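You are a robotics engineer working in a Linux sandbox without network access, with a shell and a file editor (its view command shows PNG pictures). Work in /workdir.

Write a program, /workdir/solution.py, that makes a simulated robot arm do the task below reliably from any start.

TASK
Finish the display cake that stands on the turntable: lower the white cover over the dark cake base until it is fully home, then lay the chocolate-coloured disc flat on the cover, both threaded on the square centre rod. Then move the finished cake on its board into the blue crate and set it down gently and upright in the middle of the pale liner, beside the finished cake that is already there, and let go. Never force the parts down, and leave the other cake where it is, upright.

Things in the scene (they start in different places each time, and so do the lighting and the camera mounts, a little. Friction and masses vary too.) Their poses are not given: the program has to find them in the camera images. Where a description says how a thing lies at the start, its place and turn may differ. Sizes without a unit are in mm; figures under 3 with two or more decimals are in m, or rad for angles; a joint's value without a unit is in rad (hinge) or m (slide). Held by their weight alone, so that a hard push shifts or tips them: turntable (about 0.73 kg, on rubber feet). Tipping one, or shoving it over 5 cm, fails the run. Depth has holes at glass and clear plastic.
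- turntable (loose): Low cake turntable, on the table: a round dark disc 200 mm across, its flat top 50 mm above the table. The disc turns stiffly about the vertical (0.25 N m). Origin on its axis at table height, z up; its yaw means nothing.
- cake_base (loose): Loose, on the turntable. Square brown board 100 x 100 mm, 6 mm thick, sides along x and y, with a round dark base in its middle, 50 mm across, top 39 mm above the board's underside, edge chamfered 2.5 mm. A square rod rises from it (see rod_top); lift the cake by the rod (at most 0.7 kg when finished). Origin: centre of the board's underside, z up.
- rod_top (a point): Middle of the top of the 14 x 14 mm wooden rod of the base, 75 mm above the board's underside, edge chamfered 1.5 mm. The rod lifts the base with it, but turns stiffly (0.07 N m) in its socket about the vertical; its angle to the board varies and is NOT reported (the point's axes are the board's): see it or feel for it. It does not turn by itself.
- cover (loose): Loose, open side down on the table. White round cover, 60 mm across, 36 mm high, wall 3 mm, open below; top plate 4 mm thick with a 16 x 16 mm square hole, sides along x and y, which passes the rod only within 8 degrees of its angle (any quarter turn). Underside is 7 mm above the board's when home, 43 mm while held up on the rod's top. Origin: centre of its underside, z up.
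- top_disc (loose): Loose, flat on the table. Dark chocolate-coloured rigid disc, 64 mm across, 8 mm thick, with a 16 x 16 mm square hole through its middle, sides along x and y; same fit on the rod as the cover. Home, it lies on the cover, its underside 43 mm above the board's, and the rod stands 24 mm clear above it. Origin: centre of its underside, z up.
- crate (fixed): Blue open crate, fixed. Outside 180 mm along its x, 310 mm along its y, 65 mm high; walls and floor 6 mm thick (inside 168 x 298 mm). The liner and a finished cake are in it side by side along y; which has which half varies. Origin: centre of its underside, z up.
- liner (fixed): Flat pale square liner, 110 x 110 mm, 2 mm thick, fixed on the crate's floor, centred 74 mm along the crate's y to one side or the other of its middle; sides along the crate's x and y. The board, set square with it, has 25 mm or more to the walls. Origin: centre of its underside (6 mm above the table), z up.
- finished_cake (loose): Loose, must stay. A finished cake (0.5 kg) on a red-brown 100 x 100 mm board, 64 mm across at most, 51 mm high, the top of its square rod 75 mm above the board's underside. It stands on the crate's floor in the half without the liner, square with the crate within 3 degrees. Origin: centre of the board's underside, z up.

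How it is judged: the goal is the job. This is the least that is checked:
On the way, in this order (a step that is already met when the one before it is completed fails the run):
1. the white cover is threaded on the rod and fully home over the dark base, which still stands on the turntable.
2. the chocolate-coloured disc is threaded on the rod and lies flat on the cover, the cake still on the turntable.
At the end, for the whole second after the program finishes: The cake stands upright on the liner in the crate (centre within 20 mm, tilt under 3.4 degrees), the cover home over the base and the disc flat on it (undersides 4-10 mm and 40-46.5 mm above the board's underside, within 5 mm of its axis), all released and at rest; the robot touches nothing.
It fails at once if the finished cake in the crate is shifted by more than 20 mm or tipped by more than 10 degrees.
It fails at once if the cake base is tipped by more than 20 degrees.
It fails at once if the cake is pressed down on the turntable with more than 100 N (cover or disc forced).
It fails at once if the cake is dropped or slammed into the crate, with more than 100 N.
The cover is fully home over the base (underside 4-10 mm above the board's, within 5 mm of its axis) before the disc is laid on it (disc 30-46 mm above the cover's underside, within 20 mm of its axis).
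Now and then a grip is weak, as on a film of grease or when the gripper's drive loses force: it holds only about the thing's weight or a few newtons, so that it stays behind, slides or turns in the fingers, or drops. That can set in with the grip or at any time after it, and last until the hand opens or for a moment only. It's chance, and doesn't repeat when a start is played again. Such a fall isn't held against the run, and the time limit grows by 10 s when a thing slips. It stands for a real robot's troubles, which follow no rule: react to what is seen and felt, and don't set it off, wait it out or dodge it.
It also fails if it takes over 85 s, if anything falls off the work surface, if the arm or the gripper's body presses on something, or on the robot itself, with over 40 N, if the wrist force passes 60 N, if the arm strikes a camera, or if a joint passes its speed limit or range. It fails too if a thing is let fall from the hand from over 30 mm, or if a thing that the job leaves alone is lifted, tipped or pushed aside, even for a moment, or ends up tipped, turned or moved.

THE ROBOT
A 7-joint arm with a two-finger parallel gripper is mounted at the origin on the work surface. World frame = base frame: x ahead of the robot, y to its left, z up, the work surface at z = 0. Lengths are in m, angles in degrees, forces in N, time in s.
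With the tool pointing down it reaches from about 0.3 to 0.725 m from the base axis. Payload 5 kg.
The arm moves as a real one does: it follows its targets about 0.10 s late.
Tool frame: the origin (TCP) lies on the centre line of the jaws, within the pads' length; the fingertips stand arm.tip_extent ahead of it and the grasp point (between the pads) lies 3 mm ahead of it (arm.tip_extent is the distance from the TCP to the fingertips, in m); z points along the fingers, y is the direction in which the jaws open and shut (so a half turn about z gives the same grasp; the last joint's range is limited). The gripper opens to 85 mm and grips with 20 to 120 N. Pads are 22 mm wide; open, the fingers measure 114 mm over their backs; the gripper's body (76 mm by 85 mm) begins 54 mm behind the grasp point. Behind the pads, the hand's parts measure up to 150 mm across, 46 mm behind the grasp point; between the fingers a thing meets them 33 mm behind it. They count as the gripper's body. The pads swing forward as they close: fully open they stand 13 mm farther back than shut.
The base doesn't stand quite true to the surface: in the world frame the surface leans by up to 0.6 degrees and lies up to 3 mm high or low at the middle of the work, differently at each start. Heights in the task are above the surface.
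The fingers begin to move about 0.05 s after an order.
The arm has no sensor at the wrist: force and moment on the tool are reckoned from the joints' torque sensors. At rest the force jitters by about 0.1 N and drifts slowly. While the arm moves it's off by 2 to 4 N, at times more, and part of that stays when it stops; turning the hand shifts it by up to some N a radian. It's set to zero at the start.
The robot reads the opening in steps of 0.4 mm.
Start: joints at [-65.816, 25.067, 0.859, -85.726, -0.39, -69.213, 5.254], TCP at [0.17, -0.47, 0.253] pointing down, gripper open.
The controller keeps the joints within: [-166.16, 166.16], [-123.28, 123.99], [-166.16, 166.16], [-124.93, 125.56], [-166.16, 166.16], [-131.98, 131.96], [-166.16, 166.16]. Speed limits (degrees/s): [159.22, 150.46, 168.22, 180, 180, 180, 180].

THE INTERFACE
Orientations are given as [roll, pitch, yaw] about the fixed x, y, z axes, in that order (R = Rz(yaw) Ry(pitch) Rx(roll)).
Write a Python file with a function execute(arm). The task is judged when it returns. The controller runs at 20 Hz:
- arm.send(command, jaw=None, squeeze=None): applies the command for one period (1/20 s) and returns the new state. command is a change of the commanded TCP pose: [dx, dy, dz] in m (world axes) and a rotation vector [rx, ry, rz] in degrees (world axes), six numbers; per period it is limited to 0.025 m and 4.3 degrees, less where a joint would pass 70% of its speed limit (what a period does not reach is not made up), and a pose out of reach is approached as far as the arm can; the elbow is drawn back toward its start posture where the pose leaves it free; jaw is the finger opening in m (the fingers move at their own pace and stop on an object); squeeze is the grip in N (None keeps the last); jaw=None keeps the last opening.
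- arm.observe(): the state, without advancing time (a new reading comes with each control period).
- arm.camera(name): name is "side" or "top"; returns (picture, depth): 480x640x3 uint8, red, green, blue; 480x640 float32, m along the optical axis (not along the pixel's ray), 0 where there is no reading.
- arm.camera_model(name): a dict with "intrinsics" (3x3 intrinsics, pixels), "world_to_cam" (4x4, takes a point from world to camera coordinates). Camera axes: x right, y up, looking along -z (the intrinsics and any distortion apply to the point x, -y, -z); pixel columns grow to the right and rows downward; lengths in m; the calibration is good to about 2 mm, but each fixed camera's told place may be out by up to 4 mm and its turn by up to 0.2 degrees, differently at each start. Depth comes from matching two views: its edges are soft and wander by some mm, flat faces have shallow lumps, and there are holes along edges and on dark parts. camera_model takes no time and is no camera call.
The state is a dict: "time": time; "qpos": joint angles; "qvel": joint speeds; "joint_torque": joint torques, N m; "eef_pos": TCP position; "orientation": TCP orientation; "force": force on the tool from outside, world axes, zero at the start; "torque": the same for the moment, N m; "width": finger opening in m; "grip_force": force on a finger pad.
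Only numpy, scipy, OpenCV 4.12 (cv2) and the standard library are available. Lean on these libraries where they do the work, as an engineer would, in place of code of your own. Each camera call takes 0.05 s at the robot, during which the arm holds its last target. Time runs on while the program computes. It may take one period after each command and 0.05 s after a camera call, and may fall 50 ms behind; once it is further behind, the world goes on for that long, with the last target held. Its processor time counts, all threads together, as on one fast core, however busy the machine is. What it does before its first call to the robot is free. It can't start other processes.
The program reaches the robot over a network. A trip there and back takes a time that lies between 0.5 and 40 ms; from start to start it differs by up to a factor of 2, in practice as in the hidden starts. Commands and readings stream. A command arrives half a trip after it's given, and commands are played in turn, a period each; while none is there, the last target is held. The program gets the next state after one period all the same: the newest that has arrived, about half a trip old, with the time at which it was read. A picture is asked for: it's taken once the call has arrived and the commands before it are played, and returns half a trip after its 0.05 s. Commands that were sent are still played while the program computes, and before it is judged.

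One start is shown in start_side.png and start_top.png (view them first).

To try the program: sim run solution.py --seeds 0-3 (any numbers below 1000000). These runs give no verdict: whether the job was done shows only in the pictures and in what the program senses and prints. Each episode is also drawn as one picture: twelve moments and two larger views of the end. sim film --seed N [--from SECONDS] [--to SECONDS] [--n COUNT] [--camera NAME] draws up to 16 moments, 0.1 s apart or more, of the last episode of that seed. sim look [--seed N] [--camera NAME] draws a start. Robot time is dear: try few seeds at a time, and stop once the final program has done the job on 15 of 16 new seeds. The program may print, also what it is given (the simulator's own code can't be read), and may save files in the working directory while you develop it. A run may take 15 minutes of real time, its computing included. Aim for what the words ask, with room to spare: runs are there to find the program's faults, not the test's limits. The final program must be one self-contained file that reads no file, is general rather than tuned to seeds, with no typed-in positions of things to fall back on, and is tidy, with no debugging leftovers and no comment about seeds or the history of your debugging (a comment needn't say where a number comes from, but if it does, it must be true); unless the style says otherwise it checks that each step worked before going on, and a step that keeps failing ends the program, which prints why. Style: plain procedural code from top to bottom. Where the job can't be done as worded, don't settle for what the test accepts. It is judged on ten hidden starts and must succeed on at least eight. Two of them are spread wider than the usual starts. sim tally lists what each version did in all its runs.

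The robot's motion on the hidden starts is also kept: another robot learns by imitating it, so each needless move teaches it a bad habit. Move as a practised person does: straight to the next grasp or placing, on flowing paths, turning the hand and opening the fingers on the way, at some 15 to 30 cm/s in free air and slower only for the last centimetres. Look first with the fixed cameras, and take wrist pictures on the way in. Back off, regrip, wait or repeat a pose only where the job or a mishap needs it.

View /workdir/start_side.png

View /workdir/start_top.png

```bash
cd /workdir; ls -la; sim --help; sim run --help; sim look --help; sim film --help; python3 -c "import sys,numpy,scipy,cv2;print(sys.version,numpy.__version__,scipy.__version__)"; nproc
```

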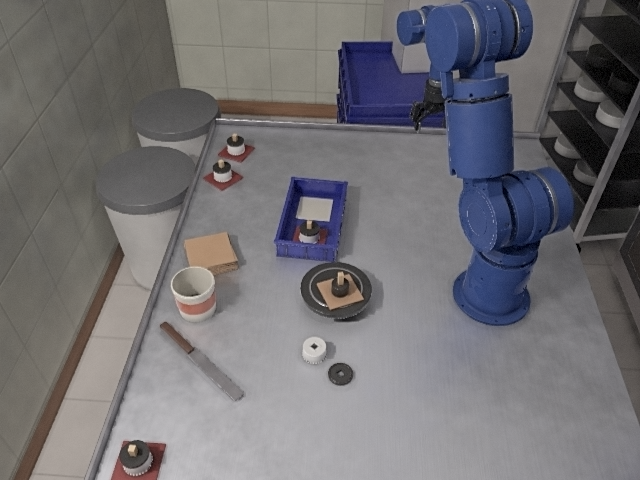

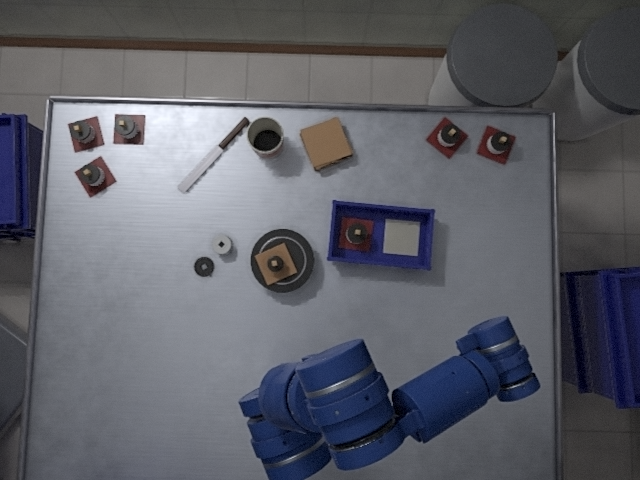

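```text
total 792
drwxr-xr-x  3 agent agent   4096 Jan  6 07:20 .
drwxr-xr-x 23 root  root    4096 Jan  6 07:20 ..
drwxr-xr-x  2 agent agent   4096 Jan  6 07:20 pics
-rw-r--r--  1 agent agent 397701 Jan  1  1970 start_side.png
-rw-r--r--  1 agent agent 396784 Jan  1  1970 start_top.png
usage: sim [-h] {run,look,film,tally} ...

positional arguments:
  {run,look,film,tally}

options:
  -h, --help            show this help message and exit
usage: sim run [-h] [--seeds SEEDS] [--film] program

positional arguments:
  program

options:
  -h, --help     show this help message and exit
  --seeds SEEDS
  --film
usage: sim look [-h] [--seed SEED] [--camera CAMERA]

options:
  -h, --help       show this help message and exit
  --seed SEED
  --camera CAMERA
usage: sim film [-h] [--seed SEED] [--from START] [--to STOP] [--n N]
                [--camera CAMERA]

options:
  -h, --help       show this help message and exit
  --seed SEED
  --from START
  --to STOP
  --n N
  --camera CAMERA
3.13.15 (main, Aug  5 2026, 12:25:43) [GCC 15.3.0] 2.3.5 1.16.1
4
```

```bash
cd /workdir; mkdir -p data; cat > grab.py <<'E'
import numpy as np, pickle, time, os
def execute(arm):
    d={'obs':arm.observe(),'tip':arm.tip_extent}
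    for n in('top','side'):
        d[n]=[arm.camera(n) for _ in range(4)]
        d[n+'_m']=arm.camera_model(n)
    print(d['obs'],d['tip'],d['top_m'],d['side_m'],arm.observe()['time'],[a for a in dir(arm) if a[0]!='_'])
    k=len(os.listdir('data'))
    pickle.dump(d,open('data/g%d_%d.pkl'%(k,time.time()*1000%1e6),'wb'))
E
time sim run grab.py --seeds 0-7; ls data pics
```

```text
seed 0: ran (1.76 s)
  peaks (forces smoothed over 0.04 s; joint_speed as a share of its limit): {'wrist_N': 0.03, 'joint_speed': 0.0}
  printed:
    {'time': 0.0, 'qpos': array([-65.81667054,  25.10249548,   0.86639824, -85.76066488,
            -0.38478031, -69.21640253,   5.25624411]), 'qvel': array([-0.04196371, -0.01687466, -0.03411368,  0.01020841,  0.03796923,
            0.06391612,  0.00452714]), 'joint_torque': array([-2.08442351e-01, -7.04313602e+01, -3.38581031e+00,  2.61707693e+01,
           -1.10875235e+00,  9.59223226e-03,  2.09097987e-02]), 'eef_pos': array([ 0.16987113, -0.46987605,  0.25278288]), 'orientation': array([-1.79999025e+02,  7.70067208e-02, -7.01247790e+01]), 'force': array([0., 0., 0.]), 'torque': array([-0.00212999, -0.00137776, -0.00320384]), 'grip_force': 0.0, 'width': 0.085281} 0.022 {'intrinsics': array([[520.37413263,   0.        , 312.07893222],
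           [  0.        , 520.37413263, 235.28923209],
           [  0.        ,   0.        ,   1.        ]]), 'world_to_cam': array([[ 0.01249067, -0.99990863, -0.00516948, -0.05605409],
           [ 0.99451862,  0.01188627,  0.10388182, -0.50977901],
           [-0.10381088, -0.0064387 ,  0.99457621, -1.61563929],
           [ 0.        ,  0.        ,  0.        ,  1.        ]])} {'intrinsics': array([[585.47531212,   0.        , 317.39108638],
           [  0.        , 585.47531212, 248.25811464],
           [  0.        ,   0.        ,   1.        ]]), 'world_to_cam': array([[-0.99717723, -0.07498156, -0.00391758,  0.5013034 ],
           [ 0.05022461, -0.70490165,  0.70752466, -0.1328841 ],
           [-0.05581281,  0.70533072,  0.70667779, -1.68447095],
           [ 0.        ,  0.        ,  0.        ,  1.        ]])} 0.4583 ['Unreachable', 'camera', 'camera_model', 'observe', 'send', 'tip_extent']
seed 1: ran (1.75 s)
  peaks (forces smoothed over 0.04 s; joint_speed as a share of its limit): {'wrist_N': 0.03, 'joint_speed': 0.0}
  printed:
    {'time': 0.0, 'qpos': array([-65.81576038,  25.10389633,   0.86413166, -85.76204672,
            -0.38451615, -69.21259066,   5.25342747]), 'qvel': array([-0.03913571, -0.00024321,  0.05234392,  0.0351384 ,  0.02842349,
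            0.03430306,  0.02476351]), 'joint_torque': array([ 3.43745109e-01, -5.20122771e+01, -3.17629792e+00,  2.61659004e+01,
           -1.05764566e+00,  1.15586491e-02,  2.05251476e-02]), 'eef_pos': array([ 0.16986448, -0.46988453,  0.25276505]), 'orientation': array([-1.79999615e+02,  7.59342126e-02, -7.01231912e+01]), 'force': array([0., 0., 0.]), 'torque': array([ 0.00316158, -0.00723356,  0.00214012]), 'grip_force': 0.0, 'width': 0.085281} 0.022 {'intrinsics': array([[520.37413263,   0.        , 312.07893222],
           [  0.        , 520.37413263, 235.28923209],
           [  0.        ,   0.        ,   1.        ]]), 'world_to_cam': array([[ 0.01435721, -0.99970207,  0.01973935, -0.0678277 ],
           [ 0.99500247,  0.01623504,  0.09852156, -0.51455425],
           [-0.09881268,  0.01822621,  0.99493912, -1.59758547],
           [ 0.        ,  0.        ,  0.        ,  1.        ]])} {'intrinsics': array([[585.47531212,   0.        , 317.39108638],
           [  0.        , 585.47531212, 248.25811464],
           [  0.        ,   0.        ,   1.        ]]), 'world_to_cam': array([[-0.9987446 , -0.04969411,  0.0063025 ,  0.48724006],
           [ 0.03929006, -0.69909904,  0.71394455, -0.13051356],
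           [-0.03107277,  0.71329589,  0.70017388, -1.68869268],
           [ 0.        ,  0.        ,  0.        ,  1.        ]])} 0.45 ['Unreachable', 'camera', 'camera_model', 'observe', 'send', 'tip_extent']
seed 2: ran (1.77 s)
  peaks (forces smoothed over 0.04 s; joint_speed as a share of its limit): {'wrist_N': 0.04, 'joint_speed': 0.0}
  printed:
    {'time': 0.0, 'qpos': array([-65.81318835,  25.10383685,   0.86538029, -85.76080552,
            -0.38590042, -69.21148333,   5.25437645]), 'qvel': array([ 0.03126783,  0.01561886,  0.0316197 , -0.04856494,  0.02809982,
            0.02945365,  0.00986601]), 'joint_torque': array([-3.38558124e-01, -7.03911599e+01, -3.45576253e+00,  2.61769967e+01,
           -1.10946302e+00,  9.61303709e-03, -3.64621268e-03]), 'eef_pos': array([ 0.16989658, -0.46989372,  0.25277253]), 'orientation': array([ 1.79999839e+02,  7.34577695e-02, -7.01199533e+01]), 'force': array([0., 0., 0.]), 'torque': array([ 0.00079623,  0.004154  , -0.00226243]), 'grip_force': 0.0, 'width': 0.085281} 0.022 {'intrinsics': array([[520.37413263,   0.        , 312.07893222],
           [  0.        , 520.37413263, 235.28923209],
           [  0.        ,   0.        ,   1.        ]]), 'world_to_cam': array([[ 2.70629438e-03, -9.99572758e-01, -2.91028906e-02,
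            -2.35037915e-02],
           [ 9.94659364e-01, -3.12050695e-04,  1.03211686e-01,
            -5.02014238e-01],
           [-1.03176672e-01, -2.92267839e-02,  9.94233559e-01,
            -1.59643167e+00],
           [ 0.00000000e+00,  0.00000000e+00,  0.00000000e+00,
             1.00000000e+00]])} {'intrinsics': array([[585.47531212,   0.        , 317.39108638],
           [  0.        , 585.47531212, 248.25811464],
           [  0.        ,   0.        ,   1.        ]]), 'world_to_cam': array([[-0.99602048, -0.08850347,  0.0105038 ,  0.49644638],
           [ 0.06981642, -0.70154695,  0.709195  , -0.14401461],
           [-0.05539731,  0.70710608,  0.70493413, -1.68952722],
           [ 0.        ,  0.        ,  0.        ,  1.        ]])} 0.4667 ['Unreachable', 'camera', 'camera_model', 'observe', 'send', 'tip_extent']
seed 3: ran (1.77 s)
  peaks (forces smoothed over 0.04 s; joint_speed as a share of its limit): {'wrist_N': 0.03, 'joint_speed': 0.0}
  printed:
    {'time': 0.0, 'qpos': array([-65.81439769,  25.10386377,   0.86420256, -85.76083164,
            -0.38235933, -69.21327603,   5.25483328]), 'qvel': array([ 0.00479122,  0.0248993 , -0.01352005, -0.02759044,  0.00587478,
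           -0.03541116, -0.00668361]), 'joint_torque': array([-5.09451355e-01, -5.22836217e+01, -3.61988438e+00,  1.88844487e+01,
           -1.12428848e+00,  2.66308213e-03,  2.52770744e-02]), 'eef_pos': array([ 0.16988902, -0.46987984,  0.25276991]), 'orientation': array([-1.79997532e+02,  7.55600247e-02, -7.01239432e+01]), 'force': array([0., 0., 0.]), 'torque': array([-0.00210417, -0.00292518, -0.00447311]), 'grip_force': 0.0, 'width': 0.085281} 0.022 {'intrinsics': array([[520.37413263,   0.        , 312.07893222],
           [  0.        , 520.37413263, 235.28923209],
           [  0.        ,   0.        ,   1.        ]]), 'world_to_cam': array([[ 0.01488743, -0.99987044, -0.0061217 , -0.0623746 ],
           [ 0.99635197,  0.01431996,  0.08412902, -0.48828011],
           [-0.08403046, -0.00735183,  0.99643607, -1.63397791],
           [ 0.        ,  0.        ,  0.        ,  1.        ]])} {'intrinsics': array([[585.47531212,   0.        , 317.39108638],
           [  0.        , 585.47531212, 248.25811464],
           [  0.        ,   0.        ,   1.        ]]), 'world_to_cam': array([[-9.97863237e-01, -6.53265853e-02, -1.18250624e-03,
             4.92533594e-01],
           [ 4.55209536e-02, -7.08087615e-01,  7.04655783e-01,
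            -1.03228029e-01],
           [-4.68700741e-02,  7.03096271e-01,  7.09548328e-01,
            -1.68543628e+00],
           [ 0.00000000e+00,  0.00000000e+00,  0.00000000e+00,
             1.00000000e+00]])} 0.4667 ['Unreachable', 'camera', 'camera_model', 'observe', 'send', 'tip_extent']
seed 4: ran (1.79 s)
  peaks (forces smoothed over 0.04 s; joint_speed as a share of its limit): {'wrist_N': 0.04, 'joint_speed': 0.0}
  printed:
    {'time': 0.0, 'qpos': array([-65.81536272,  25.10404476,   0.86472342, -85.7597387 ,
            -0.38420752, -69.21341017,   5.25173374]), 'qvel': array([-0.00614413, -0.02460519, -0.03516122,  0.0520934 ,  0.04154186,
           -0.0325996 , -0.00516623]), 'joint_torque': array([ 2.99867784e-01, -7.07986817e+01, -3.25893251e+00,  1.89339030e+01,
           -1.08667670e+00,  2.74887568e-02, -9.20979173e-03]), 'eef_pos': array([ 0.1698799 , -0.46989385,  0.25277567]), 'orientation': array([-1.79998956e+02,  7.46445548e-02, -7.01206877e+01]), 'force': array([0., 0., 0.]), 'torque': array([ 0.00830842, -0.00596746,  0.0089223 ]), 'grip_force': 0.0, 'width': 0.085281} 0.022 {'intrinsics': array([[520.37413263,   0.        , 312.07893222],
           [  0.        , 520.37413263, 235.28923209],
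           [  0.        ,   0.        ,   1.        ]]), 'world_to_cam': array([[-2.59357763e-02, -9.99663076e-01, -1.03450833e-03,
            -4.58998286e-02],
           [ 9.94878948e-01, -2.59127552e-02,  9.76954908e-02,
            -5.30221767e-01],
           [-9.76893818e-02,  1.50459784e-03,  9.95215816e-01,
            -1.62490139e+00],
           [ 0.00000000e+00,  0.00000000e+00,  0.00000000e+00,
             1.00000000e+00]])} {'intrinsics': array([[585.47531212,   0.        , 317.39108638],
           [  0.        , 585.47531212, 248.25811464],
           [  0.        ,   0.        ,   1.        ]]), 'world_to_cam': array([[-0.99639201, -0.08475165, -0.00448468,  0.51462803],
           [ 0.05624989, -0.69903023,  0.71287635, -0.12538666],
           [-0.06355237,  0.71005204,  0.70127541, -1.68333952],
           [ 0.        ,  0.        ,  0.        ,  1.        ]])} 0.4917 ['Unreachable', 'camera', 'camera_model', 'observe', 'send', 'tip_extent']
seed 5: ran (1.78 s)
  peaks (forces smoothed over 0.04 s; joint_speed as a share of its limit): {'wrist_N': 0.03, 'joint_speed': 0.0}
  printed:
    {'time': 0.0, 'qpos': array([-65.81448579,  25.10223531,   0.86455168, -85.76319951,
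            -0.38379532, -69.21532147,   5.25130974]), 'qvel': array([-0.02722757, -0.04242682,  0.01006185,  0.02224977,  0.02192426,
           -0.08005566, -0.029581  ]), 'joint_torque': array([-3.10702112e-01, -7.02270658e+01, -3.39094535e+00,  1.89716648e+01,
           -1.12217565e+00,  1.42263054e-02,  3.00888082e-02]), 'eef_pos': array([ 0.16987228, -0.46985737,  0.25277198]), 'orientation': array([-1.79998990e+02,  7.82202882e-02, -7.01196667e+01]), 'force': array([0., 0., 0.]), 'torque': array([-0.00070216,  0.00187945,  0.00301278]), 'grip_force': 0.0, 'width': 0.085281} 0.022 {'intrinsics': array([[520.37413263,   0.        , 312.07893222],
           [  0.        , 520.37413263, 235.28923209],
           [  0.        ,   0.        ,   1.        ]]), 'world_to_cam': array([[-0.00555707, -0.99997522, -0.00432235, -0.05675394],
           [ 0.99528912, -0.00594931,  0.09676865, -0.50510568],
           [-0.09679196, -0.00376423,  0.99529752, -1.63020075],
           [ 0.        ,  0.        ,  0.        ,  1.        ]])} {'intrinsics': array([[585.47531212,   0.        , 317.39108638],
           [  0.        , 585.47531212, 248.25811464],
           [  0.        ,   0.        ,   1.        ]]), 'world_to_cam': array([[-0.99880034, -0.04715134, -0.01321454,  0.48976347],
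           [ 0.02444231, -0.71389108,  0.69983005, -0.11597941],
           [-0.04243167,  0.6986675 ,  0.71418714, -1.69629034],
           [ 0.        ,  0.        ,  0.        ,  1.        ]])} 0.4833 ['Unreachable', 'camera', 'camera_model', 'observe', 'send', 'tip_extent']
seed 6: ran (1.79 s)
  peaks (forces smoothed over 0.04 s; joint_speed as a share of its limit): {'wrist_N': 0.02, 'joint_speed': 0.0}
  printed:
    {'time': 0.0, 'qpos': array([-65.81718834,  25.10214062,   0.86426851, -85.76156692,
            -0.38651133, -69.21171777,   5.25376643]), 'qvel': array([ 0.00519535, -0.02949651, -0.02025098, -0.00494614,  0.01555147,
            0.001318  ,  0.0100202 ]), 'joint_torque': array([ 2.35428803e-01, -7.04595690e+01, -3.21795406e+00,  2.61662984e+01,
           -1.10345440e+00,  1.82592878e-02,  4.70514493e-03]), 'eef_pos': array([ 0.16984909, -0.46990419,  0.25278478]), 'orientation': array([ 1.79998840e+02,  7.26707370e-02, -7.01241289e+01]), 'force': array([0., 0., 0.]), 'torque': array([0.00365524, 0.00133018, 0.00169532]), 'grip_force': 0.0, 'width': 0.085281} 0.022 {'intrinsics': array([[520.37413263,   0.        , 312.07893222],
           [  0.        , 520.37413263, 235.28923209],
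           [  0.        ,   0.        ,   1.        ]]), 'world_to_cam': array([[ 0.01771601, -0.99981114,  0.00798893, -0.06925806],
           [ 0.99372483,  0.01848962,  0.11031366, -0.52658943],
           [-0.11044054,  0.00598449,  0.99386472, -1.59210013],
           [ 0.        ,  0.        ,  0.        ,  1.        ]])} {'intrinsics': array([[585.47531212,   0.        , 317.39108638],
           [  0.        , 585.47531212, 248.25811464],
           [  0.        ,   0.        ,   1.        ]]), 'world_to_cam': array([[-0.99720866, -0.07455582,  0.00403965,  0.50377787],
           [ 0.05531849, -0.70139973,  0.71061824, -0.11113305],
           [-0.05014731,  0.70885813,  0.7035662 , -1.69173823],
           [ 0.        ,  0.        ,  0.        ,  1.        ]])} 0.4917 ['Unreachable', 'camera', 'camera_model', 'observe', 'send', 'tip_extent']
seed 7: ran (1.78 s)
  peaks (forces smoothed over 0.04 s; joint_speed as a share of its limit): {'wrist_N': 0.03, 'joint_speed': 0.0}
  printed:
    {'time': 0.0, 'qpos': array([-65.8159821 ,  25.10390233,   0.86435637, -85.76369319,
            -0.38400701, -69.21483213,   5.25370932]), 'qvel': array([ 0.00066919,  0.00704816,  0.03453283, -0.02827593,  0.04696917,
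            0.0164682 , -0.03364696]), 'joint_torque': array([-4.63694381e-01, -7.04156725e+01, -3.53915658e+00,  2.62002310e+01,
           -1.13125947e+00, -1.68458735e-02,  2.24890911e-02]), 'eef_pos': array([ 0.16985595, -0.4698596 ,  0.25275515]), 'orientation': array([-1.79999397e+02,  7.98628037e-02, -7.01236615e+01]), 'force': array([0., 0., 0.]), 'torque': array([-0.00446185,  0.00298804,  0.00809478]), 'grip_force': 0.0, 'width': 0.085281} 0.022 {'intrinsics': array([[520.37413263,   0.        , 312.07893222],
           [  0.        , 520.37413263, 235.28923209],
           [  0.        ,   0.        ,   1.        ]]), 'world_to_cam': array([[ 0.02888121, -0.99944221, -0.01676728, -0.0458953 ],
           [ 0.99232436,  0.02664963,  0.12075665, -0.51408701],
           [-0.12024246, -0.02012618,  0.99254052, -1.59940398],
           [ 0.        ,  0.        ,  0.        ,  1.        ]])} {'intrinsics': array([[585.47531212,   0.        , 317.39108638],
           [  0.        , 585.47531212, 248.25811464],
           [  0.        ,   0.        ,   1.        ]]), 'world_to_cam': array([[-0.99802268, -0.05736531, -0.02568935,  0.49592689],
           [ 0.0230817 , -0.71464277,  0.69910868, -0.10252131],
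           [-0.0584633 ,  0.69713336,  0.71455379, -1.67341183],
           [ 0.        ,  0.        ,  0.        ,  1.        ]])} 0.4833 ['Unreachable', 'camera', 'camera_model', 'observe', 'send', 'tip_extent']
8 run
data:
g0_52906.pkl
g1_53162.pkl
g2_53209.pkl
g3_53866.pkl
g4_64816.pkl
g5_65390.pkl
g6_65770.pkl
g7_65921.pkl

pics:

real	0m26.508s
user	0m0.041s
sys	0m0.016s
```

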